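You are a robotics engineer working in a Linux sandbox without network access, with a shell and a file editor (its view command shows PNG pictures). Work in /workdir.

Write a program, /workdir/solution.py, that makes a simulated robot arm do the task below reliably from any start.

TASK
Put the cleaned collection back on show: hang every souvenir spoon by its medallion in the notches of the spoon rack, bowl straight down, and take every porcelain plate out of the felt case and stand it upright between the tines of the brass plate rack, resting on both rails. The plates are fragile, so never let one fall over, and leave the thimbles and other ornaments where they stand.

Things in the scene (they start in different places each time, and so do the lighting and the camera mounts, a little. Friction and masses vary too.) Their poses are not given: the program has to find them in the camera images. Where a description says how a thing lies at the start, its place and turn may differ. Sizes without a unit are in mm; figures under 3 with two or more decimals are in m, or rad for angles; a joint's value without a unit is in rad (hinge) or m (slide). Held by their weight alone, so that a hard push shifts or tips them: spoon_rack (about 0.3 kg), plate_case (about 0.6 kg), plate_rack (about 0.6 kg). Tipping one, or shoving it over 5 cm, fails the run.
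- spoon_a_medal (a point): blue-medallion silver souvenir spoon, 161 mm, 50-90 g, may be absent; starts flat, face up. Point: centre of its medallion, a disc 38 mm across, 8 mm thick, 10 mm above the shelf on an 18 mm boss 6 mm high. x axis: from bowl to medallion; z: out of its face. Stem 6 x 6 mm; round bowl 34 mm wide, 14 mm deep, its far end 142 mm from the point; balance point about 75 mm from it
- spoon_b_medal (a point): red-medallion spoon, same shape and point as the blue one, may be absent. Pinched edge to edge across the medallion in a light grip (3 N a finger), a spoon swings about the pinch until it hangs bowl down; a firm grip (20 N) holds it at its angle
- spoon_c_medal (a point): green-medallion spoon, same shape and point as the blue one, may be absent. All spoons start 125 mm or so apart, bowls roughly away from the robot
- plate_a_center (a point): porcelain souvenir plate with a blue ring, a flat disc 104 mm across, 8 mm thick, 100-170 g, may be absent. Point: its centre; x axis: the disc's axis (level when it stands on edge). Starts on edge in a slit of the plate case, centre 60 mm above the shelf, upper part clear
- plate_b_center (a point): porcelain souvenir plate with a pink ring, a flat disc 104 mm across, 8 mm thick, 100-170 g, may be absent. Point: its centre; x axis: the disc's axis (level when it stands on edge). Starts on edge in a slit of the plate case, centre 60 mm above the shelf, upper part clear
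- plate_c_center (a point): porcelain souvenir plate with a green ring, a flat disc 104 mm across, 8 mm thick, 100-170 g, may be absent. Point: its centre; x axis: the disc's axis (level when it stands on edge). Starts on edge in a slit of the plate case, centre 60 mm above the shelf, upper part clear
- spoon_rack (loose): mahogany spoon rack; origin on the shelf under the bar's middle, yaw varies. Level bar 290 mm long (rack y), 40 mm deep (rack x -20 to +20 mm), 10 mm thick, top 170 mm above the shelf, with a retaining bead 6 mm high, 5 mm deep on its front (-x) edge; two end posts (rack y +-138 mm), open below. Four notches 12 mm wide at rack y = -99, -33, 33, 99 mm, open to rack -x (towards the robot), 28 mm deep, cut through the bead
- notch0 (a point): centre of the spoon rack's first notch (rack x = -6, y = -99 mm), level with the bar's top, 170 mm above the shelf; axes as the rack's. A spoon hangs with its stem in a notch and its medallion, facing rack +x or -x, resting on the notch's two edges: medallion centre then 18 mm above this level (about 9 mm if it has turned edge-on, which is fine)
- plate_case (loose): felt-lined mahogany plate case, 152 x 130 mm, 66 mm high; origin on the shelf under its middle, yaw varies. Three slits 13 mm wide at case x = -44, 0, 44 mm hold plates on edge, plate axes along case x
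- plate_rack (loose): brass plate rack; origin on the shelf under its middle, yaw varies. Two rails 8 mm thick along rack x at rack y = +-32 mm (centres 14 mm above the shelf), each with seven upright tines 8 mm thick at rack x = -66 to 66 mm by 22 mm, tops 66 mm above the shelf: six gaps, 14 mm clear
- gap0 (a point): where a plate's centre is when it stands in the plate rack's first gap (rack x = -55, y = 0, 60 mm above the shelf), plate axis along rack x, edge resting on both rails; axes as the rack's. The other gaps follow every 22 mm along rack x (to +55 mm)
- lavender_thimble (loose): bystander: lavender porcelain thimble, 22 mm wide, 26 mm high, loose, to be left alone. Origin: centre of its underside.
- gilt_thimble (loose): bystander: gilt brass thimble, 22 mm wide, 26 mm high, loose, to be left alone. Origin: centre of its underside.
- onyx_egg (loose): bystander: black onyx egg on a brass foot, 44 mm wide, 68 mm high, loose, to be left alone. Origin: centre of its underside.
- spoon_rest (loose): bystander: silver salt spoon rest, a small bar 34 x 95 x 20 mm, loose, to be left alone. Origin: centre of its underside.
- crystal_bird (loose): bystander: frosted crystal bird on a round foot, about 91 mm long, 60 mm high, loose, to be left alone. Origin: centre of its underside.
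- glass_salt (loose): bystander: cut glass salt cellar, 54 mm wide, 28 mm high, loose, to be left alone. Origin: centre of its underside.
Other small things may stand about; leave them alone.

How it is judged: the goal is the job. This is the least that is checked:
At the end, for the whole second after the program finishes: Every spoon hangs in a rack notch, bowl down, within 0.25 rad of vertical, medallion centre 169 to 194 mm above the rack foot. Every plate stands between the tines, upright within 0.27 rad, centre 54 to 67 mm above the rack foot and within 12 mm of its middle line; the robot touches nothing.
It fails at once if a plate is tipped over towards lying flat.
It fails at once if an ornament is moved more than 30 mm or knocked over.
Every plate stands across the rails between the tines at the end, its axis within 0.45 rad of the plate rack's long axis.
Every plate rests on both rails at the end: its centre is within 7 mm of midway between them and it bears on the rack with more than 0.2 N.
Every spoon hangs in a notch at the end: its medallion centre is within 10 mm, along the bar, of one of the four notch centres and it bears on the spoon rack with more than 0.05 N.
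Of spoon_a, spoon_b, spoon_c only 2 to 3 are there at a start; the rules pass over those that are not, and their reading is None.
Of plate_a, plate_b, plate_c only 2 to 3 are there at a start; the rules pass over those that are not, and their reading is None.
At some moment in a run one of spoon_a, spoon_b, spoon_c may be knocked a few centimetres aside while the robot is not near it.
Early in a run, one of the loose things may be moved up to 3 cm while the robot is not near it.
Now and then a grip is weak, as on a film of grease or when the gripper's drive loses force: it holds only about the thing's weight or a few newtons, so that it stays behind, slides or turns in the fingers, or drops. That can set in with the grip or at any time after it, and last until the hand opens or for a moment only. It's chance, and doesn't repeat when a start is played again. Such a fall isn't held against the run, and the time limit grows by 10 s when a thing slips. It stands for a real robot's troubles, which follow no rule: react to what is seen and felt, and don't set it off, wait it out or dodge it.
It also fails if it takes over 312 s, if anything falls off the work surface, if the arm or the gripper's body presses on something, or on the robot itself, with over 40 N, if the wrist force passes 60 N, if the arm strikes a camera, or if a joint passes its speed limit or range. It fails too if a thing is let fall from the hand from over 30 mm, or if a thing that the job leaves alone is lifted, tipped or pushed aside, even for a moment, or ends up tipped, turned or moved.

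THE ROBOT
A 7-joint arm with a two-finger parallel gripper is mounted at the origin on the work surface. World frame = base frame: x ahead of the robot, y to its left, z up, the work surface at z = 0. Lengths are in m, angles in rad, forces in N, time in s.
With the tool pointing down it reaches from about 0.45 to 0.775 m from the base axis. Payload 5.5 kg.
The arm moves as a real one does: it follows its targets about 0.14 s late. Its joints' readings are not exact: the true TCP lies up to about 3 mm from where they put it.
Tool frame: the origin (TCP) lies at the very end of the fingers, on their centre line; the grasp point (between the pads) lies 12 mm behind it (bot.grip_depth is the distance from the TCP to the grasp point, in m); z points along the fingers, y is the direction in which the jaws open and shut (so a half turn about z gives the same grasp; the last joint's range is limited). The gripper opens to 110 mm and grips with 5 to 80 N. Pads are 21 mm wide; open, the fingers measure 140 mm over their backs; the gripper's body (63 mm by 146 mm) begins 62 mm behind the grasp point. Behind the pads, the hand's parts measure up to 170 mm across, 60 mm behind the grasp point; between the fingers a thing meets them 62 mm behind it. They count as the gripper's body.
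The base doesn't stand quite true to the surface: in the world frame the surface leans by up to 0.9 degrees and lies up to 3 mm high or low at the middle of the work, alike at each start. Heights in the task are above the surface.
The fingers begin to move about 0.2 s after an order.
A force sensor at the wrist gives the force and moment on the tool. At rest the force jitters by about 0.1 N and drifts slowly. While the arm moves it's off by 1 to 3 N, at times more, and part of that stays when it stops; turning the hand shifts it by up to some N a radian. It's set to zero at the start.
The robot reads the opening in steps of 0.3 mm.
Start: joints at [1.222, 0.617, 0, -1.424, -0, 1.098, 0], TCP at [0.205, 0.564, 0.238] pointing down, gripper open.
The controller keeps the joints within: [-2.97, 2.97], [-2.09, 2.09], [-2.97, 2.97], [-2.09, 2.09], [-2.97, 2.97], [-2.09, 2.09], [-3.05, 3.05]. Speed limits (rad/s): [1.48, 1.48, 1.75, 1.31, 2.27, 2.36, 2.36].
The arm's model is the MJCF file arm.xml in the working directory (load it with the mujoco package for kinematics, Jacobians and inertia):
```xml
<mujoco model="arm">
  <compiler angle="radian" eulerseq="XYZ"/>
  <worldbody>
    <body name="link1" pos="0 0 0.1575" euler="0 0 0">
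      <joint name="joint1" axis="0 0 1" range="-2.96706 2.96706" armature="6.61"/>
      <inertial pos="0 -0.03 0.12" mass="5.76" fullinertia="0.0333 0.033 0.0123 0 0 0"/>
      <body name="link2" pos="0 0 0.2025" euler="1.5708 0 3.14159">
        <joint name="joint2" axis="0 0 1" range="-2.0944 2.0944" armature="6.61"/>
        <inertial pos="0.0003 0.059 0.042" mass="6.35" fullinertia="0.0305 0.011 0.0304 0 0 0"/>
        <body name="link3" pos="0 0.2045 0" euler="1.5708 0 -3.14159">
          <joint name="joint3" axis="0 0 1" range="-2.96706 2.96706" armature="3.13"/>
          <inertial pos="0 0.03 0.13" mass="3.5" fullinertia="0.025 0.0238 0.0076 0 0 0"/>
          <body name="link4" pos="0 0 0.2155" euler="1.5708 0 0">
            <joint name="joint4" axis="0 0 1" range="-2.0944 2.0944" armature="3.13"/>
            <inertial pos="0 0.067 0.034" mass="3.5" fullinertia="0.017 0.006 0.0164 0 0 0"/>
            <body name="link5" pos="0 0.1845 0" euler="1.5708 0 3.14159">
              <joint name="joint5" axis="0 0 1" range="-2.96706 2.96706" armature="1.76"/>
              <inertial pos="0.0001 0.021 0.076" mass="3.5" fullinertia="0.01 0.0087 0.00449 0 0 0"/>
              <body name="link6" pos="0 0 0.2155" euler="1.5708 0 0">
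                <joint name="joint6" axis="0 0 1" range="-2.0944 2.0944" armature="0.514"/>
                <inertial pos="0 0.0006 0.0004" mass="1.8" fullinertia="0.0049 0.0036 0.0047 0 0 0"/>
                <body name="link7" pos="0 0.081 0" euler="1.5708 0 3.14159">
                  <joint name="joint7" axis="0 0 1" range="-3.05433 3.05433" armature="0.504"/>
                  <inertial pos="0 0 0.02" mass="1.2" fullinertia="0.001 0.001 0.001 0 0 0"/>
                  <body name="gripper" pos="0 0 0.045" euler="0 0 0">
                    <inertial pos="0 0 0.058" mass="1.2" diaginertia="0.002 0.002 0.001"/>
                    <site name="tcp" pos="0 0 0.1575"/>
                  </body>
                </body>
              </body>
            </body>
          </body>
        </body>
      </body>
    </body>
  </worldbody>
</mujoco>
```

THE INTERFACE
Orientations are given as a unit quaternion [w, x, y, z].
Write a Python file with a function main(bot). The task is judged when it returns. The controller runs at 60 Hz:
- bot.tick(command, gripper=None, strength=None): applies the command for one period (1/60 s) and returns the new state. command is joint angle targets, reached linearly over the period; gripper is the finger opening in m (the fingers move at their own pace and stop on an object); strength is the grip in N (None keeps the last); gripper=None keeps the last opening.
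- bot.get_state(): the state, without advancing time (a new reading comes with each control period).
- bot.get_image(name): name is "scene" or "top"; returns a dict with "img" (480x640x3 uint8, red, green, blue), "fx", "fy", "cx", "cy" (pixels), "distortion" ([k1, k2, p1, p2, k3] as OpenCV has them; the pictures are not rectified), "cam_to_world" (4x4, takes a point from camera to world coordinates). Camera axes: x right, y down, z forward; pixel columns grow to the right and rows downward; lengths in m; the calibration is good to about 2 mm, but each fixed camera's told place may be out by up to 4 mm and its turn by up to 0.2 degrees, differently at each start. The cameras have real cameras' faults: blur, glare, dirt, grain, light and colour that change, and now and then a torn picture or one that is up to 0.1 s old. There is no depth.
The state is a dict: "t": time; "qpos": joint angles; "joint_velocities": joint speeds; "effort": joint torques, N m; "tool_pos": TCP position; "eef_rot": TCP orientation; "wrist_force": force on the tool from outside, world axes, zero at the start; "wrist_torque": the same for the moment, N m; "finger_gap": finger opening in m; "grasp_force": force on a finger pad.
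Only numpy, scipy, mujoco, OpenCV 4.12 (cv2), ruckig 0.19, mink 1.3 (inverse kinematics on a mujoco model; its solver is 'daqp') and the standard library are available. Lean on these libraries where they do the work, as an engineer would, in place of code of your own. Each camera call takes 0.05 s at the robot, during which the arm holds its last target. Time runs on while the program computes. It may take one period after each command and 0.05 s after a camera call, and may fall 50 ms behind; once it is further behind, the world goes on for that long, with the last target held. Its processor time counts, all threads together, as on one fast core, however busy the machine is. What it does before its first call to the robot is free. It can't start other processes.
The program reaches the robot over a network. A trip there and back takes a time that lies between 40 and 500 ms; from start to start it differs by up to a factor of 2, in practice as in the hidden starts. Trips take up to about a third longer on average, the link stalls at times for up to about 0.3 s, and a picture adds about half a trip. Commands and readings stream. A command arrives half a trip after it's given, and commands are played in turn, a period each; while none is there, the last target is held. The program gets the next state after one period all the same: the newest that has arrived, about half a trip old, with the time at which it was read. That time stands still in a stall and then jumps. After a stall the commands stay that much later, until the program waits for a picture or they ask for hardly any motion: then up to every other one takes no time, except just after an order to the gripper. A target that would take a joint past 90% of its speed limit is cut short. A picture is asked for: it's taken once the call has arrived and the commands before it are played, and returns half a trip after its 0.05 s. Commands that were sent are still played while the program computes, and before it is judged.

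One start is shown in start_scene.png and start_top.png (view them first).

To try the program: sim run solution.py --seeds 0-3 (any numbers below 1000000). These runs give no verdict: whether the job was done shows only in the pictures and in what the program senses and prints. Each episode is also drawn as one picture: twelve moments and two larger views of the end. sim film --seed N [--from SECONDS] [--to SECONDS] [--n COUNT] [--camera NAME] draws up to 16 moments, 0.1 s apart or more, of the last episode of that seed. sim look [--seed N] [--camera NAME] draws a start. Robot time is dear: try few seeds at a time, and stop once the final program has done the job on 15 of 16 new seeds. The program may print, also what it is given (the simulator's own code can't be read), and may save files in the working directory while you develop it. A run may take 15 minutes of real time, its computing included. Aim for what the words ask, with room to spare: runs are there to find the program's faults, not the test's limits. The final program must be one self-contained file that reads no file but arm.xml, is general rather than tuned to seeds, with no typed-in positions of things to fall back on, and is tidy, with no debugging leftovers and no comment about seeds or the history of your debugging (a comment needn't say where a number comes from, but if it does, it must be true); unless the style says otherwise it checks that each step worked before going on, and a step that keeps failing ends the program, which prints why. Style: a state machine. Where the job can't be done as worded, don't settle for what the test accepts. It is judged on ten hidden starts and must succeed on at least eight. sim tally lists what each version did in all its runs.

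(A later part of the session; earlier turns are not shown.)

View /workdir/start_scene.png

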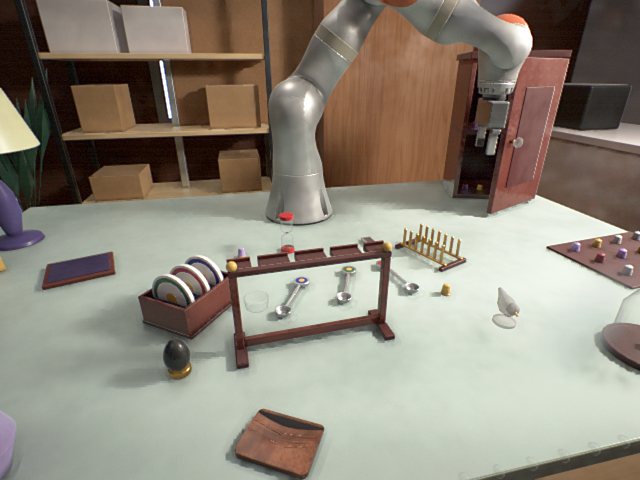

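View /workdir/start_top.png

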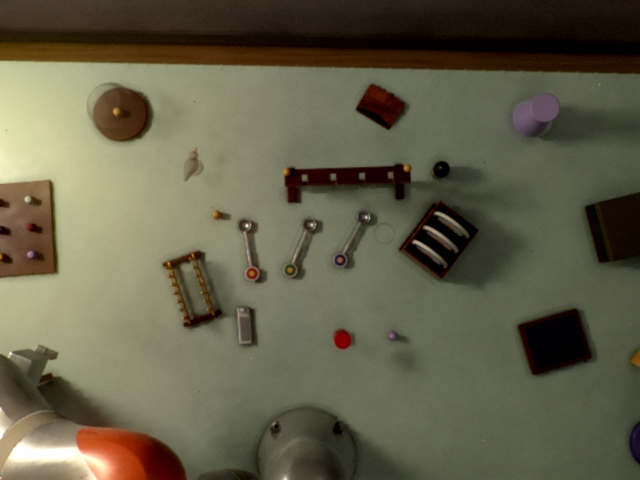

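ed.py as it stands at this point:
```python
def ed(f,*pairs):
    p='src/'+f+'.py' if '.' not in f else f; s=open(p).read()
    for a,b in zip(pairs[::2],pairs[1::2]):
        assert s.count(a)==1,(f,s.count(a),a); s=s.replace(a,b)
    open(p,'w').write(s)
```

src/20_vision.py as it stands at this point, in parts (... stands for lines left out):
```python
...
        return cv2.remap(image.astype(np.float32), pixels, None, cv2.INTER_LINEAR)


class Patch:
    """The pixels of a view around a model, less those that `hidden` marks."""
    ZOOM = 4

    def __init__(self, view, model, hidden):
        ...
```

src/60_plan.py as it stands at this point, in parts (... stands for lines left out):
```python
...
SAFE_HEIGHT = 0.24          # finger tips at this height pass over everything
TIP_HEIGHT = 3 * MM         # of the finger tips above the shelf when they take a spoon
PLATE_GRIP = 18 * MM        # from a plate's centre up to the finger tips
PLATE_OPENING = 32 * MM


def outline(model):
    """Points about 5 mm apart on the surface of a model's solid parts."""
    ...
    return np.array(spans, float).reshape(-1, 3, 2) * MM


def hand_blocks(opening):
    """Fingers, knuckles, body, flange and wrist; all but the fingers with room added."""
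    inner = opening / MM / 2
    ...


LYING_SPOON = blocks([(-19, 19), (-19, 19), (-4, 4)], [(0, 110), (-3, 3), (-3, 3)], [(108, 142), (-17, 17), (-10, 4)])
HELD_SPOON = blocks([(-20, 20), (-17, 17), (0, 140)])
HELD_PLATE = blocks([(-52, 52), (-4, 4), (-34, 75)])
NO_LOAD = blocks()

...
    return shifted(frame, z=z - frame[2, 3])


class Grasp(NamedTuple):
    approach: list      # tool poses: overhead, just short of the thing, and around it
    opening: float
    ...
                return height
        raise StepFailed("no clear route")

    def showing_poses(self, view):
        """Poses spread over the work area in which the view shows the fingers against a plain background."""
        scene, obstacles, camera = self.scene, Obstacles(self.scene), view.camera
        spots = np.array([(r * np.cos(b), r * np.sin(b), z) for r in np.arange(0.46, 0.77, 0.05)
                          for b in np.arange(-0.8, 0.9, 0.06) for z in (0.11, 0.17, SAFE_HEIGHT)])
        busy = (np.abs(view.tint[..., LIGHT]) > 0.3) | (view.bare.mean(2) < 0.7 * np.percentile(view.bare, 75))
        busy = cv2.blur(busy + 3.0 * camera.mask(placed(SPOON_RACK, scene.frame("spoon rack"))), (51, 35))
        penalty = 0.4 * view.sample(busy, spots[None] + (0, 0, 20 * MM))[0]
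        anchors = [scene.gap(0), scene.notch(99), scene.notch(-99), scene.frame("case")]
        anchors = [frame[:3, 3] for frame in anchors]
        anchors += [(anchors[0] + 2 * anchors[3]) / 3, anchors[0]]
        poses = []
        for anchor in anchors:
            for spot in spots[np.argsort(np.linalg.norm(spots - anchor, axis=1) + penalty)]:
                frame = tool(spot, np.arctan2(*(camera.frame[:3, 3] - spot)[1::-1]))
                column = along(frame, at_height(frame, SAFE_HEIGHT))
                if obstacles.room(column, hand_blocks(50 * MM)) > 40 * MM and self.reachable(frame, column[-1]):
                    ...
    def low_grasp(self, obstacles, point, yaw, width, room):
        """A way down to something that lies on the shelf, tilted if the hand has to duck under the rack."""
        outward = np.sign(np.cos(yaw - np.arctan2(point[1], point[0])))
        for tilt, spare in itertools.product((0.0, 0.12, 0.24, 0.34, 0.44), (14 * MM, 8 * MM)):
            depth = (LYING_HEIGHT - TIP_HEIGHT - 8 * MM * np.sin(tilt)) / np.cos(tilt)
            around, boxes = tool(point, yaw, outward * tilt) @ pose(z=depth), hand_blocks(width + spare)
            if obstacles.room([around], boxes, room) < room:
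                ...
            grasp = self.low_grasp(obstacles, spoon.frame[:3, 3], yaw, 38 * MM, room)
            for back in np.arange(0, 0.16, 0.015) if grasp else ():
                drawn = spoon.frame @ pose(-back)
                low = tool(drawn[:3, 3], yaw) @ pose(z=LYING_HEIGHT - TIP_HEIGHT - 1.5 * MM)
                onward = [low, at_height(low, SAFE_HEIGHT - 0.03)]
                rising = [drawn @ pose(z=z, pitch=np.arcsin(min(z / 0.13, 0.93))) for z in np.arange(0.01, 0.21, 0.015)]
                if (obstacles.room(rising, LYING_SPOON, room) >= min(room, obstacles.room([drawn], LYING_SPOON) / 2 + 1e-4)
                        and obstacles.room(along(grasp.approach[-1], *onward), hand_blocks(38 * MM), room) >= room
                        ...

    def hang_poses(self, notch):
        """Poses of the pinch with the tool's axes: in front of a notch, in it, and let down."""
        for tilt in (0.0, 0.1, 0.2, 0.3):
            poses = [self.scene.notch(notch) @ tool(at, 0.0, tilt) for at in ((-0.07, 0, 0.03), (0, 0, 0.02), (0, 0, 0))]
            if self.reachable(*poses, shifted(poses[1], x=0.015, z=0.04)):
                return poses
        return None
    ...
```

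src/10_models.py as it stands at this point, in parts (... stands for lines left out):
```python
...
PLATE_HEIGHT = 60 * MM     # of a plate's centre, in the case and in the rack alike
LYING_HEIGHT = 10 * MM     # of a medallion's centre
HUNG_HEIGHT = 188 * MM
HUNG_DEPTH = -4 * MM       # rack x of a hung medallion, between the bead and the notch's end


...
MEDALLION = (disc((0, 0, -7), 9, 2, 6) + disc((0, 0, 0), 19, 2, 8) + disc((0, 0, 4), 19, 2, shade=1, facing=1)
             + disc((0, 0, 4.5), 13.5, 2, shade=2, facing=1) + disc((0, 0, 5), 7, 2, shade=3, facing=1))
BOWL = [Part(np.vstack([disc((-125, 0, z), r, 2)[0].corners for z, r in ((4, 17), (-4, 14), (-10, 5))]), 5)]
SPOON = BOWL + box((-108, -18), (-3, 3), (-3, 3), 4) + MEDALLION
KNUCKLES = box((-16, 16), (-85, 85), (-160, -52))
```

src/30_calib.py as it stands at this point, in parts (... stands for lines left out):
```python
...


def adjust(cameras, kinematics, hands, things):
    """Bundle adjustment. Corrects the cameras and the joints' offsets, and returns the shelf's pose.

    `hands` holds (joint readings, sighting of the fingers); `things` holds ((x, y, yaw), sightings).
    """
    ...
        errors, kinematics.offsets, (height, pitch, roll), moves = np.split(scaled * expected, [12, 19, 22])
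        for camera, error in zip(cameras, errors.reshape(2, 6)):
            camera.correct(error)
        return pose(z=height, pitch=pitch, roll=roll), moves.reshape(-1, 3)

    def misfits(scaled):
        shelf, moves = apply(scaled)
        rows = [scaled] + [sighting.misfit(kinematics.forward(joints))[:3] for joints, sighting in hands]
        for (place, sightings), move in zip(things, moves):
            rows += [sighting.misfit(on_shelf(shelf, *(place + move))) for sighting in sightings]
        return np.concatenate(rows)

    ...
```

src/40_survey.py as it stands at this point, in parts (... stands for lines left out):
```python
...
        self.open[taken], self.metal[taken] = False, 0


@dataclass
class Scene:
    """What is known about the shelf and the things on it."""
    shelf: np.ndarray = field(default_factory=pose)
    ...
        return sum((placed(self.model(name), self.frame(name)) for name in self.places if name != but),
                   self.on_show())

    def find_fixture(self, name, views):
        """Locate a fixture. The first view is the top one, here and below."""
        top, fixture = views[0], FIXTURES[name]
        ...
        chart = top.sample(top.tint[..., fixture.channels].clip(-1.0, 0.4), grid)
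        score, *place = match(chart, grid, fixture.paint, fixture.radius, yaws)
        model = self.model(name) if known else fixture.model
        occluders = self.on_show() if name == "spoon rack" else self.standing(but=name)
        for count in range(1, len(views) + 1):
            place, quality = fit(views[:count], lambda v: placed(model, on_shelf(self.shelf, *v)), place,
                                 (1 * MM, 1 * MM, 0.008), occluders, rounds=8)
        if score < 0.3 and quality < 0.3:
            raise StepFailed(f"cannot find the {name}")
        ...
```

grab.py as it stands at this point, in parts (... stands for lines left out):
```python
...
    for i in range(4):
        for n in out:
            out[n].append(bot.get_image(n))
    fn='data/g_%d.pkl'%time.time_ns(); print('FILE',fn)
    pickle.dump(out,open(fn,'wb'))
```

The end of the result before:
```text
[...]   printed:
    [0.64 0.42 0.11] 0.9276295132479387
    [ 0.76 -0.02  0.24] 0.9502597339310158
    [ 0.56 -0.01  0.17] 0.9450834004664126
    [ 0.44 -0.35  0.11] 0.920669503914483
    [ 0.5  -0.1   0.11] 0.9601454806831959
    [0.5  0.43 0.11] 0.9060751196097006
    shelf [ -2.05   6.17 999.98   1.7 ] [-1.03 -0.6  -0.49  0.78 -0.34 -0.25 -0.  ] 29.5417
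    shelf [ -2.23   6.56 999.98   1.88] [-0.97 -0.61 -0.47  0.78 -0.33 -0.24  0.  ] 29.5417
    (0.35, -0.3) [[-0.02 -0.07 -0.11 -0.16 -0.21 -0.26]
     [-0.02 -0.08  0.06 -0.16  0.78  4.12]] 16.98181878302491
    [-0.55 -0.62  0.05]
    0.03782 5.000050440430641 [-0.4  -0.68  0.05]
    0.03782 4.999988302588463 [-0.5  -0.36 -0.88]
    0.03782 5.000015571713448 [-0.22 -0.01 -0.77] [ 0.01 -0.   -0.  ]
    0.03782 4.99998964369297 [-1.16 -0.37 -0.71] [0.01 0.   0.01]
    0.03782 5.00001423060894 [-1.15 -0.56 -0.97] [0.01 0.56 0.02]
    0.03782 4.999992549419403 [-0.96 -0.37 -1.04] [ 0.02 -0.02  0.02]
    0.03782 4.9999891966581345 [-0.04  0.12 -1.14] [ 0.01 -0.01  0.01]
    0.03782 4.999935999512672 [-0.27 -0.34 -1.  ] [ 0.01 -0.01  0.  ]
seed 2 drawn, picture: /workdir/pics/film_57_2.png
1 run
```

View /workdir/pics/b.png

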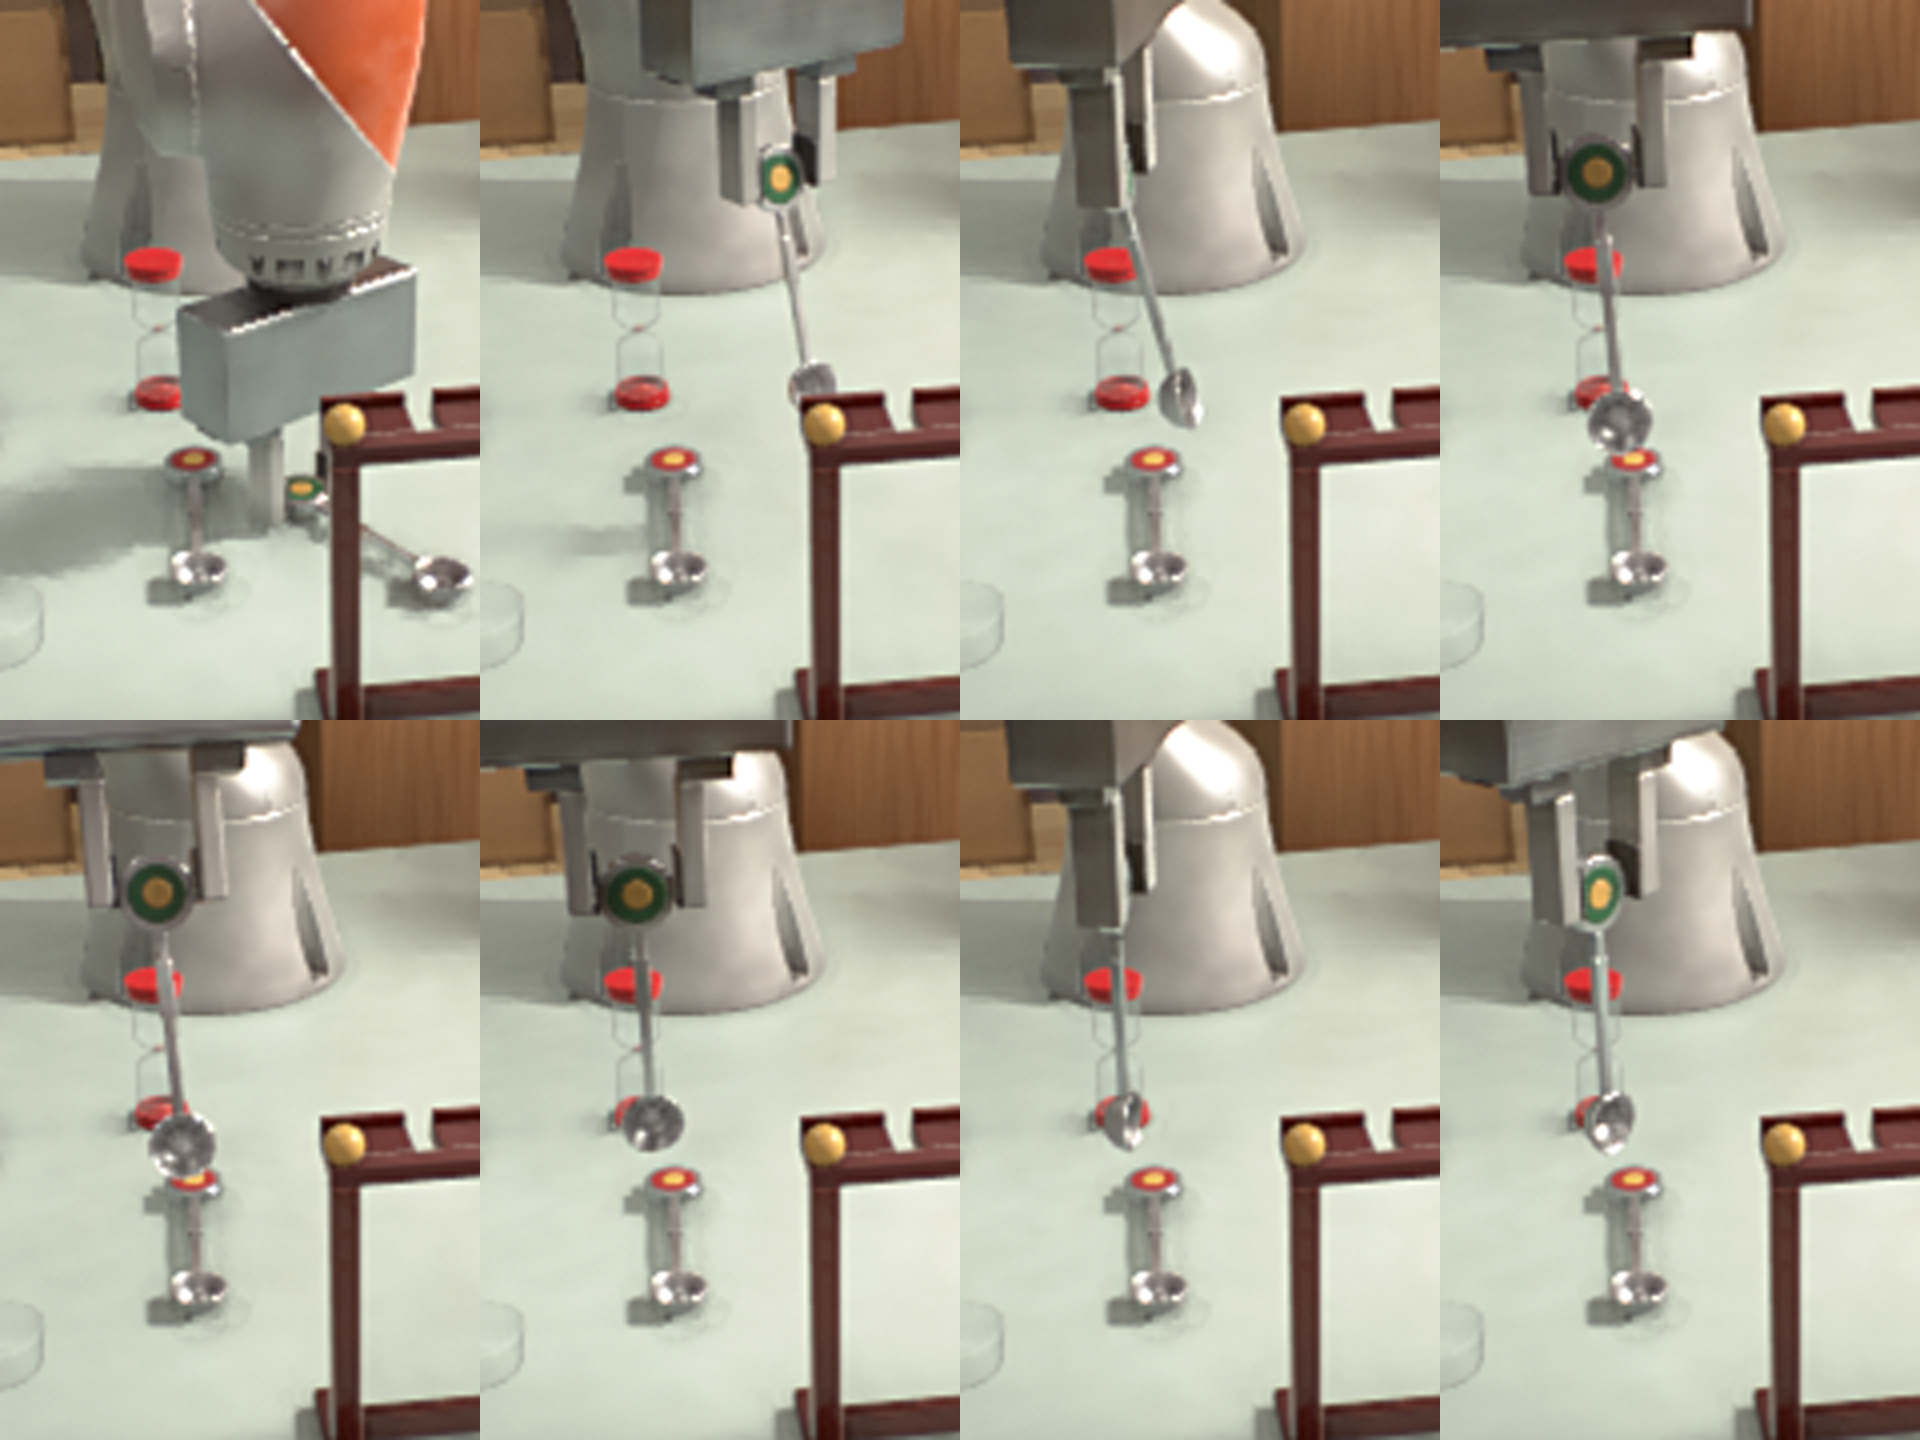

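```bash
cd /workdir; python - <<'E'
from ed import ed
ed('20_vision','''

class Patch:''','''
    def pixels_of(self, model, occluders):
        return self.camera.mask(model, 0) & ~self.camera.mask(occluders)

    def likeness(self, earlier, model, occluders=()):
        """Correlation of the fine pattern over a model with an earlier view's; 1 if too little of it shows."""
        shown = self.pixels_of(model, occluders)
        if shown.sum() < 60:
            return 1.0
        now, then = ((blur(v.tint, 0.7) - blur(v.tint, 2.5))[shown].ravel() for v in (self, earlier))
        return np.corrcoef(now, then)[0, 1]

    def change(self, earlier):
        """How much each pixel differs from an earlier view, broad changes of light aside."""
        difference = self.tint - earlier.tint
        return np.linalg.norm(blur(difference, 0.8) - blur(difference, 4), axis=2)


class Patch:''')
ed('60_plan','''HELD_SPOON = blocks([(-20, 20), (-17, 17), (0, 140)])
''','''HELD_SPOON = blocks([(-15, 15), (-17, 17), (0, 138)])
''','''def hand_blocks''','''def dangling_blocks(side):
    """Where a spoon may be that has not swung right down; `side` is 1 if its bowl leads, -1 if it trails."""
    return blocks(*([sorted((15 * side, -0.6 * z * side)), (-17, 17), (z - 46, z)] for z in (46, 92, 138)))


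def hand_blocks''',
'''        busy = (np.abs(view.tint[..., LIGHT]) > 0.3) | (view.bare.mean(2) < 0.7 * np.percentile(view.bare, 75))
        busy = cv2.blur(busy + 3.0 * camera.mask(placed(SPOON_RACK, scene.frame("spoon rack"))), (51, 35))
        penalty = 0.4 * view.sample(busy, spots[None] + (0, 0, 20 * MM))[0]
''','''        penalty = 0.4 * self.busyness(view, spots + (0, 0, 20 * MM), (51, 35))
''','''        spots = np.array([(r * np.cos(b), r * np.sin(b), z) for r in np.arange(0.46, 0.77, 0.05)
                          for b in np.arange(-0.8, 0.9, 0.06) for z in (0.11, 0.17, SAFE_HEIGHT)])
''','''        spots = spots_at(0.11, 0.17, SAFE_HEIGHT)
''','class Grasp','''def spots_at(*heights):
    return np.array([(r * np.cos(b), r * np.sin(b), z) for r in np.arange(0.46, 0.77, 0.05)
                     for b in np.arange(-0.8, 0.9, 0.06) for z in heights])


class Grasp''','np.arctan2(*(camera.frame[:3, 3] - spot)[1::-1])','camera.bearing_from(spot)',
'''    def showing_poses''','''    def busyness(self, view, points, window):
        """How cluttered the view is around each point; the spoon rack, which hides things, counts most."""
        busy = (np.abs(view.tint[..., LIGHT]) > 0.3) | (view.bare.mean(2) < 0.7 * np.percentile(view.bare, 75))
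        busy = busy + 3.0 * view.camera.mask(placed(SPOON_RACK, self.scene.frame("spoon rack")))
        return view.sample(cv2.blur(busy, window), points[None])[0]

    def plumbing_pose(self, view, near, side):
        """A pose that shows a held spoon obliquely, with room to tilt the hand either way."""
        obstacles, spots = Obstacles(self.scene), spots_at(0.21, 0.26, 0.31)
        boxes = np.vstack([hand_blocks(38 * MM), dangling_blocks(side)])
        cost = np.linalg.norm((spots - near) * (1, 1, 2), axis=1) + self.busyness(view, spots - (0, 0, 0.06), (45, 85))
        for spot in spots[np.argsort(cost)]:
            for turn in (0.75, -0.75):
                frame = tool(spot, view.camera.bearing_from(spot) + turn)
                tilted = [frame @ pose(pitch=-side * tilt) for tilt in (-0.2, 0.0, 0.25, MOST_TILT)]
                if obstacles.room(tilted, boxes) > 15 * MM and self.reachable(*tilted):
                    return frame
        raise StepFailed("nowhere to look at the spoon")

    def showing_poses''','PLATE_OPENING = 32 * MM\n','PLATE_OPENING = 32 * MM\nMOST_TILT = 0.55\n',
'(0.0, 0.12, 0.24, 0.34, 0.44)','(0.0, -0.12, 0.12, 0.24, 0.34, 0.44)','8 * MM * np.sin(tilt)','9 * MM * np.sin(abs(tilt))',
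'''                low = tool(drawn[:3, 3], yaw) @ pose(z=LYING_HEIGHT - TIP_HEIGHT - 1.5 * MM)
                onward = [low, at_height(low, SAFE_HEIGHT - 0.03)]
''','''                upright = tool(drawn[:3, 3], yaw) @ pose(z=LYING_HEIGHT - TIP_HEIGHT - 2 * MM)
                onward = [upright if back else shifted(grasp.approach[-1], z=2 * MM), at_height(upright, 0.21)]
''',
'''        for tilt in (0.0, 0.1, 0.2, 0.3):
            poses = [self.scene.notch(notch) @ tool(at, 0.0, tilt) for at in ((-0.07, 0, 0.03), (0, 0, 0.02), (0, 0, 0))]
''','''        turn = 0.15 * round(notch / max(NOTCHES))   # keeps a finger off the knob beside an outer notch
        for tilt in (0.0, 0.1, 0.2):
            poses = [self.scene.notch(notch) @ tool(at, turn, tilt)
                     for at in ((-50 * MM, 0, 20 * MM), (0, 0, 16 * MM), (0, 0, 0))]
''','shifted(poses[1], x=0.015, z=0.04)','shifted(poses[1], x=0.01, z=0.045)')
ed('20_vision','    def draw(','''    def bearing_from(self, point):
        return np.arctan2(self.frame[1, 3] - point[1], self.frame[0, 3] - point[0])

    def draw(''')
ed('10_models','HUNG_DEPTH = -4','HUNG_DEPTH = -5')
E
cat > src/70_job.py <<'E'
# ---------------------------------------------------------------- the job

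LIGHT_GRIP, FIRM_GRIP, PLATE_STRENGTH = 5, 20, 12
CREEP = 3.5 * MM        # per second: slow enough to stop in time if a finger meets something rigid
MOST_FAILURES = 4       # of one step on one thing


class State(Enum):
    CALIBRATE = auto()
    SURVEY = auto()
    CHOOSE = auto()
    GRASP = auto()
    SLIDE_SPOON = auto()
    RAISE_SPOON = auto()
    PLUMB_SPOON = auto()
    ENTER_NOTCH = auto()
    HANG_SPOON = auto()
    DRAW_PLATE = auto()
    CARRY_PLATE = auto()
    SEAT_PLATE = auto()
    RECOVER = auto()
    DONE = auto()


@dataclass
class Errand:
    """The thing being dealt with, and how far that has got."""
    thing: object                  # a spoon's colour, or a plate's slit
    grasp: Grasp
    model: list                    # what should still be in place when the hand arrives
    after_grasp: State
    retry: State = None            # where to resume after a failure that leaves the thing in the hand
    load: np.ndarray = field(default_factory=blocks)
    side: int = 1
    pinch: np.ndarray = None       # the medallion's centre in the tool frame
    notch: int = None
    gap: int = None


class Job:
    """Each state has the method of its name, which returns the next state or raises StepFailed."""

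    def __init__(self, bot):
        self.bot, self.kinematics, self.scene = bot, Kinematics(), Scene()
        self.planner = Planner(self.scene, self.kinematics)
        self.arm = Arm(bot, self.kinematics)
        self.parked = at_height(self.arm.frame, SAFE_HEIGHT)   # at the start the arm hides nothing
        self.cameras, self.views = {}, []
        self.colours, self.plate_count = set(), 0
        self.errand, self.way_out = None, []
        self.failures, self.notch_tries = Counter(), Counter()

    def run(self):
        state = State.CALIBRATE
        while state is not State.DONE:
            try:
                state = getattr(self, state.name.lower())()
            except StepFailed as failure:
                step = (state, self.errand and self.errand.thing)
                self.failures[step] += 1
                self.say(f"{state.name} failed: {failure}")
                if self.failures[step] >= MOST_FAILURES:
                    self.say(f"giving up, because {state.name} keeps failing")
                    return
                state = State.RECOVER
        self.say(f"done: {len(self.scene.hung)} spoons hang and {len(self.scene.racked)} plates stand")

    # Shared actions

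    def say(self, text):
        print(f"{self.arm.state['t']:5.1f} s  {text}")

    def look(self, name, count=3, backdrop=None):
        self.arm.settle()
        shots = [self.bot.get_image(name) for _ in range(count)]
        if name not in self.cameras:
            self.cameras[name] = Camera(shots[0])
        return View(self.cameras[name], [shot["img"] for shot in shots], backdrop)

    def look_at_hand(self):
        return self.look("scene", backdrop=self.views[1])

    def hand_model(self):
        return placed(fingers_model(self.arm.gap) + HAND, self.arm.measured)

    def holding(self):
        return abs(self.arm.gap - self.errand.grasp.width) < 2.5 * MM

    def check_hold(self):
        if not self.holding():
            raise StepFailed(f"the thing is not in the hand (opening {self.arm.gap / MM:.1f} mm)")

    def travel(self, goal, load=NO_LOAD, speed=0.7, margin=15 * MM):
        """Up, across and down."""
        start = self.arm.frame
        height = self.planner.route_height(start, goal, np.vstack([hand_blocks(self.arm.gap), load]), margin)
        if height > start[2, 3] + MM:
            self.arm.line(at_height(start, height))
        self.arm.swing(self.arm.solve(at_height(goal, height)), speed)
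        if height > goal[2, 3]:
            self.arm.line(goal)

    def feel_to(self, goal, speed, limit=8.0):
        if not self.arm.line(goal, speed, self.arm.force_guard(limit)):
            raise StepFailed("met something on the way")

    def set_down(self, goal, speed, limit):
        """Lower what is held until it bears on something. Returns how far above the goal that was, or None."""
        self.arm.wait(0.25)
        rest = self.arm.force(10)[2]
        if self.arm.line(goal, speed, lambda: self.arm.force()[2] - rest > limit or not self.holding()):
            return None
        self.check_hold()
        return self.arm.frame[2, 3] - goal[2, 3] - MM

    def withdraw(self):
        while self.way_out:
            self.arm.line(self.way_out.pop(0), 0.2)

    def confirm(self, name):
        """With something in the hand, make sure that a rack is where it was, and find it again if not."""
        model = placed(self.scene.model(name), self.scene.frame(name))
        occluders = self.hand_model() + (self.scene.standing(but=name) if name == "plate rack" else [])
        if self.look_at_hand().likeness(self.views[1], model, occluders) < 0.6:
            here = np.linalg.inv(self.scene.frame(name)) @ self.arm.frame
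            self.travel(self.parked, self.errand.load, 0.4)
            self.views = [self.look("top"), self.look("scene")]
            self.scene.find_fixture(name, self.views)
            self.travel(self.scene.frame(name) @ here, self.errand.load, 0.4)
        self.check_hold()

    # Looking and choosing

    def calibrate(self):
        """Show the fingers to the scene camera, then tie in the top camera and the shelf through the fixtures."""
        scene, arm = self.scene, self.arm
        self.travel(self.parked)
        self.views = [self.look("top"), self.look("scene")]
        arm.tick(gripper=50 * MM)
        for name in FIXTURES:
            scene.find_fixture(name, self.views[:1])
        scene.find_cased_plates(self.views[0])
        hands = []
        for frame in self.planner.showing_poses(self.views[1]):
            self.travel(frame, margin=40 * MM)
            sighting = Sighting(self.look_at_hand(), fingers_model(arm.gap), arm.measured, placed(KNUCKLES, frame))
            if sighting.quality > 0.6:
                hands.append((arm.state["qpos"], sighting))
        if len(hands) < 3:
            raise StepFailed("the fingers could not be made out")
        cameras = list(self.cameras.values())
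        adjust(cameras, self.kinematics, hands, [])
        for _ in range(2):
            things = []
            for name in FIXTURES:
                sightings = [Sighting(view, scene.model(name), scene.frame(name), scene.occluders(name))
                             for view in self.views]
                things.append((scene.places[name], [s for s in sightings if s.quality > 0.35]))
            scene.shelf, places = adjust(cameras, self.kinematics, hands, things)
            scene.places = dict(zip(FIXTURES, places))
        self.calibrated = True
        return State.SURVEY

    def survey(self):
        """Park, find everything afresh, and see what became of the last errand."""
        scene, errand, before = self.scene, self.errand, self.views
        self.errand = None
        self.travel(self.parked)
        self.views = [self.look("top"), self.look("scene")]
        if errand and errand.notch is not None and scene.spoon_has_appeared(errand.notch, self.views, before):
            scene.hung[errand.notch] = errand.thing
            self.say(f"the {errand.thing} spoon hangs in the notch at {errand.notch} mm")
        if errand and errand.gap is not None and scene.plate_has_appeared(errand.gap, self.views, before):
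            scene.racked.add(errand.gap)
            self.say(f"a plate stands in the gap at {errand.gap} mm")
        for name in FIXTURES:
            scene.find_fixture(name, self.views)
        scene.find_cased_plates(self.views[0])
        scene.find_spoons(self.views, self.colours)
        scene.find_clutter(self.views)
        self.colours |= {spoon.colour for spoon in scene.spoons}
        self.plate_count = max(self.plate_count, len(scene.cased))
        return State.CHOOSE

    def errands(self):
        """What could be done next, best first: spoons nearest the rack, then plates, then the same with less room."""
        scene, planner = self.scene, self.planner
        spoons = sorted(scene.spoons, key=lambda s: -to_local(scene.frame("spoon rack"), s.frame[:3, 3])[0])
        for room in (4 * MM, 1.5 * MM):
            for plan, state in ((planner.spoon_pick, State.RAISE_SPOON), (planner.spoon_slide, State.SLIDE_SPOON)):
                for spoon in spoons:
                    if grasp := plan(spoon, room):
                        side = np.sign(np.cos(heading(grasp.approach[-1]) - heading(spoon.frame)))
                        yield Errand(spoon.colour, grasp, spoon.model, state, side=side)
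            for slit in sorted(scene.cased):
                if (grasp := planner.plate_pick(slit, room)) and planner.best_gap() is not None:
                    yield Errand(slit, grasp, placed(scene.model("case"), scene.frame("case")), State.DRAW_PLATE)

    def choose(self):
        scene = self.scene
        if not scene.spoons and not scene.cased:
            if len(scene.hung) < max(2, len(self.colours)) or len(scene.racked) < max(2, self.plate_count):
                raise StepFailed("a spoon or a plate is neither on show nor to be found")
            return State.DONE
        self.errand = next(self.errands(), None)
        if not self.errand:
            raise StepFailed("there is no room to take any of the remaining things")
        change = blur(self.look("top").change(self.views[0]), 1.5)
        grid = shelf_grid(scene.shelf, 20 * MM, 4 * MM)
        self.scene.dbg['chg'] = round(float(self.views[0].sample(change, grid)[in_reach(grid)].max()), 2)  #DBG
        if self.views[0].sample(change, grid)[in_reach(grid)].max() > 0.2 and not self.doubted():
            raise StepFailed("something has just moved")
        return State.GRASP

    def doubted(self):
        """Whether a second look has been taken twice for this thing; a flicker must not hold up the job."""
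        return self.failures[State.CHOOSE, self.errand.thing] + self.failures[State.GRASP, self.errand.thing] >= 2

    def grasp(self):
        arm, errand = self.arm, self.errand
        overhead, short, around = errand.grasp.approach
        arm.tick(gripper=errand.grasp.opening, strength=FIRM_GRIP)
        self.travel(overhead)
        self.way_out = [overhead]
        self.feel_to(short, 0.2, 12.0)
        likeness = self.look_at_hand().likeness(self.views[1], errand.model,
                                                self.hand_model() + self.scene.occluders("case"))
        if likeness < 0.55 and not self.doubted():
            raise StepFailed("it has moved")
        self.way_out = [short, overhead]
        if errand.after_grasp is State.DRAW_PLATE:
            self.feel_to(around, 0.05)
        else:
            self.feel_to(around @ pose(z=-13 * MM), 0.03)
            self.feel_to(around @ pose(z=-8.5 * MM), CREEP, 3.0)
            self.feel_to(around, 0.015, 4.0)
        strengths = {State.DRAW_PLATE: PLATE_STRENGTH, State.SLIDE_SPOON: FIRM_GRIP, State.RAISE_SPOON: LIGHT_GRIP}
        arm.grip(0.0, strengths[errand.after_grasp])
        self.check_hold()
        return errand.after_grasp

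    def recover(self):
        """Back out. What has been lifted and is still held is tried again; anything else is let go."""
        errand = self.errand
        carrying = errand and errand.retry and self.arm.gap > 3 * MM and self.arm.state["grasp_force"] > 0.2
        if errand and not carrying:
            self.arm.grip(errand.grasp.opening if errand.retry is None else self.arm.gap + 5 * MM, FIRM_GRIP)
        self.withdraw()
        if carrying:
            return errand.retry
        return State.SURVEY if self.calibrated else State.CALIBRATE

    # Spoons

    def slide_spoon(self):
        there, *way_out = self.errand.grasp.onward
        self.feel_to(there, 0.05, 5.0)
        self.way_out = way_out
        self.check_hold()
        self.arm.grip(self.errand.grasp.opening, FIRM_GRIP)
        self.withdraw()
        self.say(f"slid the {self.errand.thing} spoon into the open")
        return State.SURVEY

    def raise_spoon(self):
        errand = self.errand
        low, high = errand.grasp.onward
        self.feel_to(low, 0.06, 6.0)
        self.way_out, errand.retry, errand.load = [high], State.PLUMB_SPOON, dangling_blocks(errand.side)
        self.feel_to(high, 0.12)
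        self.way_out = []
        self.check_hold()
        return State.PLUMB_SPOON

    def see_held_spoon(self):
        """The medallion's centre in the tool frame, and how far the bowl is swung ahead of the fingers' line."""
        view = self.look_at_hand()
        self.check_hold()
        occluders = self.hand_model() + placed(SPOON_RACK, self.scene.frame("spoon rack"))
        return held_spoon(view, self.arm.measured, self.errand.faces_ahead, occluders)

    def plumb_spoon(self):
        """Friction in the pinch stops the swing short. Tilting the hand by that angle and back takes it out."""
        arm, errand = self.arm, self.errand
        near = (arm.frame + self.scene.notch(0))[:3, 3] / 2
        frame = self.planner.plumbing_pose(self.views[1], near, errand.side)
        self.travel(frame, errand.load, 0.3)
        tilt = 0.0
        for _ in range(4):
            errand.pinch, swing = self.see_held_spoon()
            if abs(swing) < 0.07:
                return State.ENTER_NOTCH
            tilt = np.clip(errand.side * swing + (tilt if tilt * errand.side * swing > 0 else 0), -0.2, MOST_TILT)
            arm.line(frame @ pose(pitch=-errand.side * tilt))
            arm.wait(0.3)
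            arm.line(frame)
        if abs(swing) > 0.2:
            raise StepFailed(f"the spoon stays {swing:.2f} rad from upright")
        return State.ENTER_NOTCH

    def hang_poses(self):
        return [frame @ pose(*-self.errand.pinch) for frame in self.planner.hang_poses(self.errand.notch)]

    def enter_notch(self):
        errand = self.errand
        errand.notch, errand.load = self.planner.best_notch(self.notch_tries), HELD_SPOON
        self.notch_tries[errand.notch] += 1
        self.travel(self.hang_poses()[0], errand.load, 0.3, 10 * MM)
        self.confirm("spoon rack")
        front, inside, _ = self.hang_poses()
        self.way_out = [front]
        self.feel_to(inside, 0.04, 4.0)
        if abs(self.see_held_spoon()[1]) > 0.3:
            raise StepFailed("the stem did not go into the notch")
        return State.HANG_SPOON

    def hang_spoon(self):
        front, inside, down = self.hang_poses()
        self.way_out = [inside, front]
        self.arm.line(shifted(down, z=4 * MM), 0.04)
        if self.set_down(shifted(down, z=-4 * MM), 6 * MM, 1.3) is None:
            raise StepFailed("the medallion did not come to rest on the bar")
        self.arm.grip(self.errand.grasp.width + 6 * MM, LIGHT_GRIP)
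        self.way_out = [at_height(down, SAFE_HEIGHT)]
        self.withdraw()
        return State.SURVEY

    # Plates

    def draw_plate(self):
        errand = self.errand
        clear = shifted(errand.grasp.approach[-1], z=0.125)
        self.way_out, errand.retry, errand.load = [clear], State.CARRY_PLATE, HELD_PLATE
        self.feel_to(clear, 0.1)
        self.way_out = []
        self.check_hold()
        return State.CARRY_PLATE

    def carry_plate(self):
        self.errand.gap = self.planner.best_gap()
        self.travel(shifted(self.planner.seat(self.errand.gap), z=85 * MM), HELD_PLATE, 0.45, 10 * MM)
        self.confirm("plate rack")
        return State.SEAT_PLATE

    def seat_plate(self):
        """Lower the plate until the rails take its weight. If it lands on a tine, try a little to either side."""
        for aside in (0, 3, -3, 6, -6):
            seat = self.planner.seat(self.errand.gap + aside)
            self.way_out = [seat @ pose(z=-85 * MM)]
            self.arm.line(seat @ pose(z=-56 * MM), 0.06, self.arm.force_guard(4.0))
            early = self.set_down(seat @ pose(z=-36 * MM), 15 * MM, 3.0)
            if early is None:
                break
            self.arm.line(self.arm.frame @ pose(z=-10 * MM), 0.06)
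        else:
            raise StepFailed("the plate does not go between the tines")
        if (self.set_down(seat @ pose(z=-5 * MM), 35 * MM, 5.0) is None
                and self.set_down(seat @ pose(z=12 * MM), 6 * MM, 3.0) is None):
            raise StepFailed("the plate did not come to rest on the rails")
        self.arm.grip(24 * MM, PLATE_STRENGTH)
        self.withdraw()
        return State.SURVEY


def main(bot):
    cv2.setNumThreads(1)
    Job(bot).run()
E
python - <<'E'
from ed import ed
ed('70_job','    side: int = 1\n','    side: int = 1                  # 1 if the bowl lies ahead of the hand, -1 if behind\n    faces_ahead: bool = True\n','state, side=side)','state, side=side,\n                                     faces_ahead=(side > 0) == spoon.face_up)',
'self.cameras, self.views = {}, []','self.cameras, self.views, self.calibrated = {}, [], False',
'(self.scene.standing(but=name) if name == "plate rack" else [])','self.scene.occluders(name)')
ed('10_models','KNUCKLES = box((-16, 16), (-85, 85), (-160, -52))\n','KNUCKLES = box((-16, 16), (-85, 85), (-160, -52))\nHAND = box((-32, 32), (-75, 75), (-160, -64)) + box((-70, 70), (-70, 70), (-350, -160))\n')
ed('30_calib',"and returns the shelf's pose.","and returns the shelf's pose\n    and the things' places.","moves.reshape(-1, 3)\n","[\n            place + move for (place, _), move in zip(things, moves.reshape(-1, 3))]\n",
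"shelf, moves = apply","shelf, places = apply","(place, sightings), move in zip(things, moves):","(_, sightings), place in zip(things, places):","*(place + move)","*place",".x)[0]",".x)")
ed('40_survey','''        occluders = self.on_show() if name == "spoon rack" else self.standing(but=name)
''','','0.008), occluders,','0.008), self.occluders(name),',
'''    def find_fixture''','''    def occluders(self, name):
        """What may hide part of a fixture; the spoon rack is nearest to both cameras."""
        return self.on_show() if name == "spoon rack" else self.standing(but=name)

    def spoon_has_appeared(self, notch, views, before):
        """Whether both a medallion above the notch and a stem straight below it are new in the scene view."""
        change, rack = views[1].change(before[1]), placed(SPOON_RACK, self.frame("spoon rack"))
        parts = [placed(part, self.notch(notch) @ pose(pitch=-np.pi / 2)) for part in (MEDALLION, BOWL + STEM)]
        self.dbg['app'] = [round(float(change[views[1].pixels_of(part, rack)].mean()), 3) for part in parts]  #DBG
        return all(change[views[1].pixels_of(part, rack)].mean() > 0.06 for part in parts)

    def plate_has_appeared(self, gap, views, before):
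        rim = placed(plate_model(lowest=20)[:1], self.gap(gap))
        self.dbg['app'] = [round(float(view.change(earlier)[view.pixels_of(rim, ())].mean()), 3) for view, earlier in zip(views, before)]  #DBG
        return all(view.change(earlier)[view.pixels_of(rim, ())].mean() > 0.04 for view, earlier in zip(views, before))

    def find_fixture''','''@dataclass
class Scene''','''def held_spoon(view, hand, faces_ahead, occluders):
    """Where a pinched medallion's centre is in the tool frame, and how far the spoon is swung about the pinch."""
    def frame(x, z, swing):
        return hand @ pose(x, 0, z, 0, np.pi / 2 - swing, np.pi * faces_ahead)

    start, swings = (0.0, TIP_HEIGHT - LYING_HEIGHT), np.arange(-1.0, 1.0, 0.02)
    line = np.outer(np.arange(-140, -25, 3) * MM, (1, 0, 0))
    points = np.array([to_world(frame(*start, swing), line) for swing in swings])
    shown = ~view.camera.mask(occluders)
    change = view.sample(view.change(view.backdrop).clip(0, 0.2) * shown, points)
    best = swings[(change.sum(1) / (view.sample(shown, points).sum(1) + 5)).argmax()]
    fits = [fit([view], lambda v: placed(SPOON, frame(*v)), (*start, swing), (MM, MM, 0.015), occluders)
            for swing in {0.0, best}]
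    (x, z, swing), quality = max(fits, key=lambda result: result[1])
    print('      held', [(np.round(v * (1e3, 1e3, 1), 2).tolist(), round(float(q), 2)) for v, q in fits], round(best, 2))  #DBG
    if quality < 0.2:
        raise StepFailed("the spoon cannot be made out in the hand")
    return np.clip((x, 0, z), np.array([-9, 0, -20]) * MM, np.array([9, 0, 0]) * MM), swing


@dataclass
class Scene''')
ed('10_models','SPOON = BOWL + box((-108, -18), (-3, 3), (-3, 3), 4) + MEDALLION','STEM = box((-108, -18), (-3, 3), (-3, 3), 4)\nSPOON = BOWL + STEM + MEDALLION')
E
cat > dev.txt <<'E'

import pickle,time,traceback
np.set_printoptions(linewidth=200,suppress=True,precision=2)
class DevJob(Job):
    def look(s,name,count=3,backdrop=None):
        v=super().look(name,count,backdrop)
        rgb=np.clip((v.colour@np.linalg.inv(OPPONENT))*(v.bare+12)-11.5,0,255).astype(np.uint8)
        s.rec.append(dict(t=s.arm.state['t'],n=name,st=s.cur,img=rgb,hand=s.arm.measured,cam=v.camera.frame,K=v.camera.matrix,gap=s.arm.gap,shelf=s.scene.shelf,places=dict(s.scene.places),hung=dict(s.scene.hung),racked=set(s.scene.racked),cased=dict(s.scene.cased)));return v
    def set_down(s,*a):
        r=super().set_down(*a)
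        if r is not None: print('      down at %.1f peak %.1f'%(r*1e3,max(f[2] for f in s.arm.forces)))
        return r
_l=View.likeness
def lk(*a):
    r=_l(*a);print('      like %.2f'%r);return r
View.likeness=lk
def mk(n):
    def f(s):
        s.cur=n;t=s.arm.state['t'];r=getattr(Job,n)(s)
        if n=='choose':print('   %.0f'%t,{k:v for k,v in s.scene.dbg.items() if k!='salt'},[int(x) for x in s.scene.cased.values()],np.concatenate(list(s.scene.places.values())[:2]).round(4)*1e3,s.errand and (s.errand.thing,s.errand.after_grasp.name));s.scene.dbg={}
        if n=='calibrate':print('   shelf',s.scene.shelf[2,[0,1,3]]*1e3,s.kinematics.offsets*1e3)
        return r
    setattr(DevJob,n,f)
for st in State:
    if st.name!='DONE':mk(st.name.lower())
_t=Arm.tick;LOG=[]
def tk(s,**k):
    _t(s,**k);x=s.state;LOG.append([x['t'],*x['tool_pos'],*x['wrist_force'],x['finger_gap'],x['grasp_force']])
Arm.tick=tk
def main(bot):
    cv2.setNumThreads(1);fn='data/g_%d.pkl'%time.time_ns();print('FILE',fn);j=DevJob(bot);j.rec=[]
    try:j.run()
    finally:pickle.dump((j.rec,np.array(LOG)),open(fn,'wb'))
E
cat > run.sh <<'E'
cat src/*.py dev.txt > dev.py; cat src/*.py | grep -v '#DBG' > solution.py
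sim run dev.py --seeds $1 | tee log | awk '/^seed [0-9]*:/{s=$2; sub(":","",s)} /FILE/{print "mv",$2,"data/r"s".pkl"}' | sh; grep -v FILE log | sed 's/(forces smoothed.*limit)//' | awk '/^ +(like|down|held)/{sub(/^ +/," | ");printf "%s",$0;next}{printf "\n%s",$0}'; echo
E
sh run.sh 2,4
```

```text

seed 2: ran (111.35 s, 10.44 s of it while the program computed)
  peaks : {'wrist_N': 9.11, 'joint_speed': 0.7}
  printed:
       shelf [-2.11  6.12  1.56] [-1.03 -0.6  -0.78  0.74 -0.37 -0.28 -0.  ]
       29 {'green': 0.94, 'red': 0.91, 'blue': 0.42, 'chg': 0.14} [-45, 0, 45] [687.2 103.  -80.7 479.  439.4 695.4] ('green', 'RAISE_SPOON') | like 0.98 | held [([1.44, -7.23, -0.05], 0.39), ([2.31, -6.02, 0.22], 0.73)] 0.18 | held [([1.56, -7.26, -0.04], 0.39), ([2.27, -6.12, 0.22], 0.7)] 0.16 | held [([2.38, -6.32, -0.08], 0.67), ([2.35, -6.32, -0.08], 0.67)] -0.12 | held [([2.12, -6.43, -0.08], 0.67), ([2.13, -6.43, -0.08], 0.67)] -0.1 | like 1.00 | held [([1.09, -6.96, -0.07], 0.89), ([1.13, -6.82, -0.08], 0.89)] -0.08 | down at 3.3 peak 10.1
     73.9 s  the green spoon hangs in the notch at -33 mm
     73.9 s  CHOOSE failed: something has just moved
       78 {'app': [0.245, 0.181], 'red': 0.91, 'blue': 0.38, 'chg': 0.14} [-45, 0, 45] [687.4 103.  -80.6 479.  439.5 694.5] ('red', 'RAISE_SPOON')
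     83.8 s  GRASP failed: [ 0.41 -0.07  0.1 ] is out of reach
       87 {'red': 0.92, 'blue': 0.38, 'chg': 0.12} [-45, 0, 44] [687.4 103.  -80.6 479.1 439.4 695.5] ('red', 'RAISE_SPOON')
     92.6 s  GRASP failed: [ 0.41 -0.07  0.1 ] is out of reach
       96 {'red': 0.92, 'blue': 0.34, 'chg': 0.14} [-45, 0, 44] [687.3 103.  -81.  478.9 439.5 695.1] ('red', 'RAISE_SPOON')
    101.4 s  GRASP failed: [ 0.41 -0.07  0.1 ] is out of reach
       105 {'red': 0.91, 'blue': 0.4, 'chg': 0.14} [-45, 0, 44] [687.3 103.  -81.  478.9 439.5 694.7] ('red', 'RAISE_SPOON')
    109.9 s  GRASP failed: [ 0.41 -0.07  0.1 ] is out of reach
    109.9 s  giving up, because GRASP keeps failing
seed 4: ran (271.68 s, 15.43 s of it while the program computed)
  peaks : {'wrist_N': 18.36, 'joint_speed': 0.7}
  printed:
       shelf [-4.68  6.09  3.14] [-0.48 -0.64 -0.56  1.13 -0.19 -0.2  -0.  ]
       28 {'green': 0.93, 'red': 0.93, 'blue': 0.86, 'chg': 0.16} [-45, 0, 43] [ 701.1   17.9 -119.8  441.   347.   617.8] ('green', 'RAISE_SPOON') | like 0.90 | held [([2.02, -6.62, 0.02], 0.24), ([3.02, -5.43, 0.25], 0.4)] 0.18 | held [([2.09, -6.67, 0.01], 0.24), ([3.04, -5.49, 0.25], 0.42)] 0.18 | held [([4.2, -5.03, -0.11], 0.47), ([3.97, -5.18, -0.11], 0.47)] -0.18 | held [([3.84, -5.14, -0.11], 0.47), ([3.57, -5.38, -0.11], 0.46)] -0.18 | like 0.99 | held [([5.75, -3.65, -0.12], 0.91), ([1.53, -5.62, -0.93], 0.29)] -1.0 | down at 2.6 peak 10.6
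     71.8 s  the green spoon hangs in the notch at -33 mm
     71.8 s  CHOOSE failed: something has just moved
       77 {'app': [0.288, 0.176], 'red': 0.93, 'blue': 0.86, 'chg': 0.11} [-45, 0, 43] [ 701.1   17.9 -120.1  441.   346.9  617.9] ('blue', 'SLIDE_SPOON') | like 0.95
     94.0 s  slid the blue spoon into the open
       96 {'red': 0.93, 'blue': 0.9, 'chg': 0.11} [-45, 0, 43] [ 701.    17.9 -120.4  440.9  347.   617.7] ('blue', 'RAISE_SPOON') | like 0.93 | held [([1.03, -8.35, 0.12], 0.39), ([1.96, -6.0, 0.55], 0.71)] 0.54 | held [([2.04, -6.48, 0.13], 0.81), ([1.9, -6.57, 0.13], 0.81)] 0.1 | held [([2.13, -6.39, 0.13], 0.81), ([2.01, -6.5, 0.13], 0.81)] 0.1 | held [([1.87, -6.63, 0.12], 0.79), ([1.8, -6.67, 0.12], 0.79)] 0.1 | like 0.99 | held [([2.59, -5.8, 0.11], 0.84), ([2.63, -5.78, 0.11], 0.84)] 0.08 | down at 3.9 peak 10.0
    146.9 s  the blue spoon hangs in the notch at 33 mm
       147 {'app': [0.303, 0.192], 'red': 0.92, 'chg': 0.11} [-45, 0, 43] [ 701.    18.  -120.   441.   346.9  616.9] ('red', 'RAISE_SPOON') | like 0.92 | held [([1.12, -7.63, 0.16], 0.36), ([2.39, -5.9, 0.44], 0.44)] 0.44 | held [([2.96, -6.06, 0.04], 0.63), ([2.92, -6.06, 0.03], 0.63)] -0.02 | like 0.99 | held [([5.58, -4.78, 0.05], 0.94), ([-1.69, -11.04, -0.84], 0.57)] -0.98 | down at 2.9 peak 10.3
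    181.2 s  the red spoon hangs in the notch at -99 mm
       181 {'app': [0.377, 0.218], 'chg': 0.09} [-45, 0, 43] [ 701.    17.9 -120.   441.   346.9  617.4] (-44, 'DRAW_PLATE') | like 1.00 | like 1.00 | down at 13.3 peak 20.6
    209.9 s  a plate stands in the gap at 55 mm
       210 {'app': [0.536, 0.105], 'chg': 0.12} [0, 43] [ 701.    18.  -120.3  440.8  347.   615.8] (0, 'DRAW_PLATE') | like 0.99 | like 1.00 | down at 14.1 peak 11.7
    238.8 s  a plate stands in the gap at -55 mm
       239 {'app': [0.295, 0.106], 'chg': 0.1} [43] [ 701.    18.  -119.9  441.5  346.2  624.8] (44, 'DRAW_PLATE') | like 0.99 | like 1.00 | down at 15.2 peak 14.7
    267.7 s  a plate stands in the gap at 11 mm
       268 {'app': [0.442, 0.129]} [] [ 700.9   18.  -119.8  441.6  346.4  622.1] None
    267.7 s  done: 3 spoons hang and 3 plates stand
seed 2 drawn, picture: /workdir/pics/film_59_2.png
seed 4 drawn, picture: /workdir/pics/film_59_4.png
2 run
```

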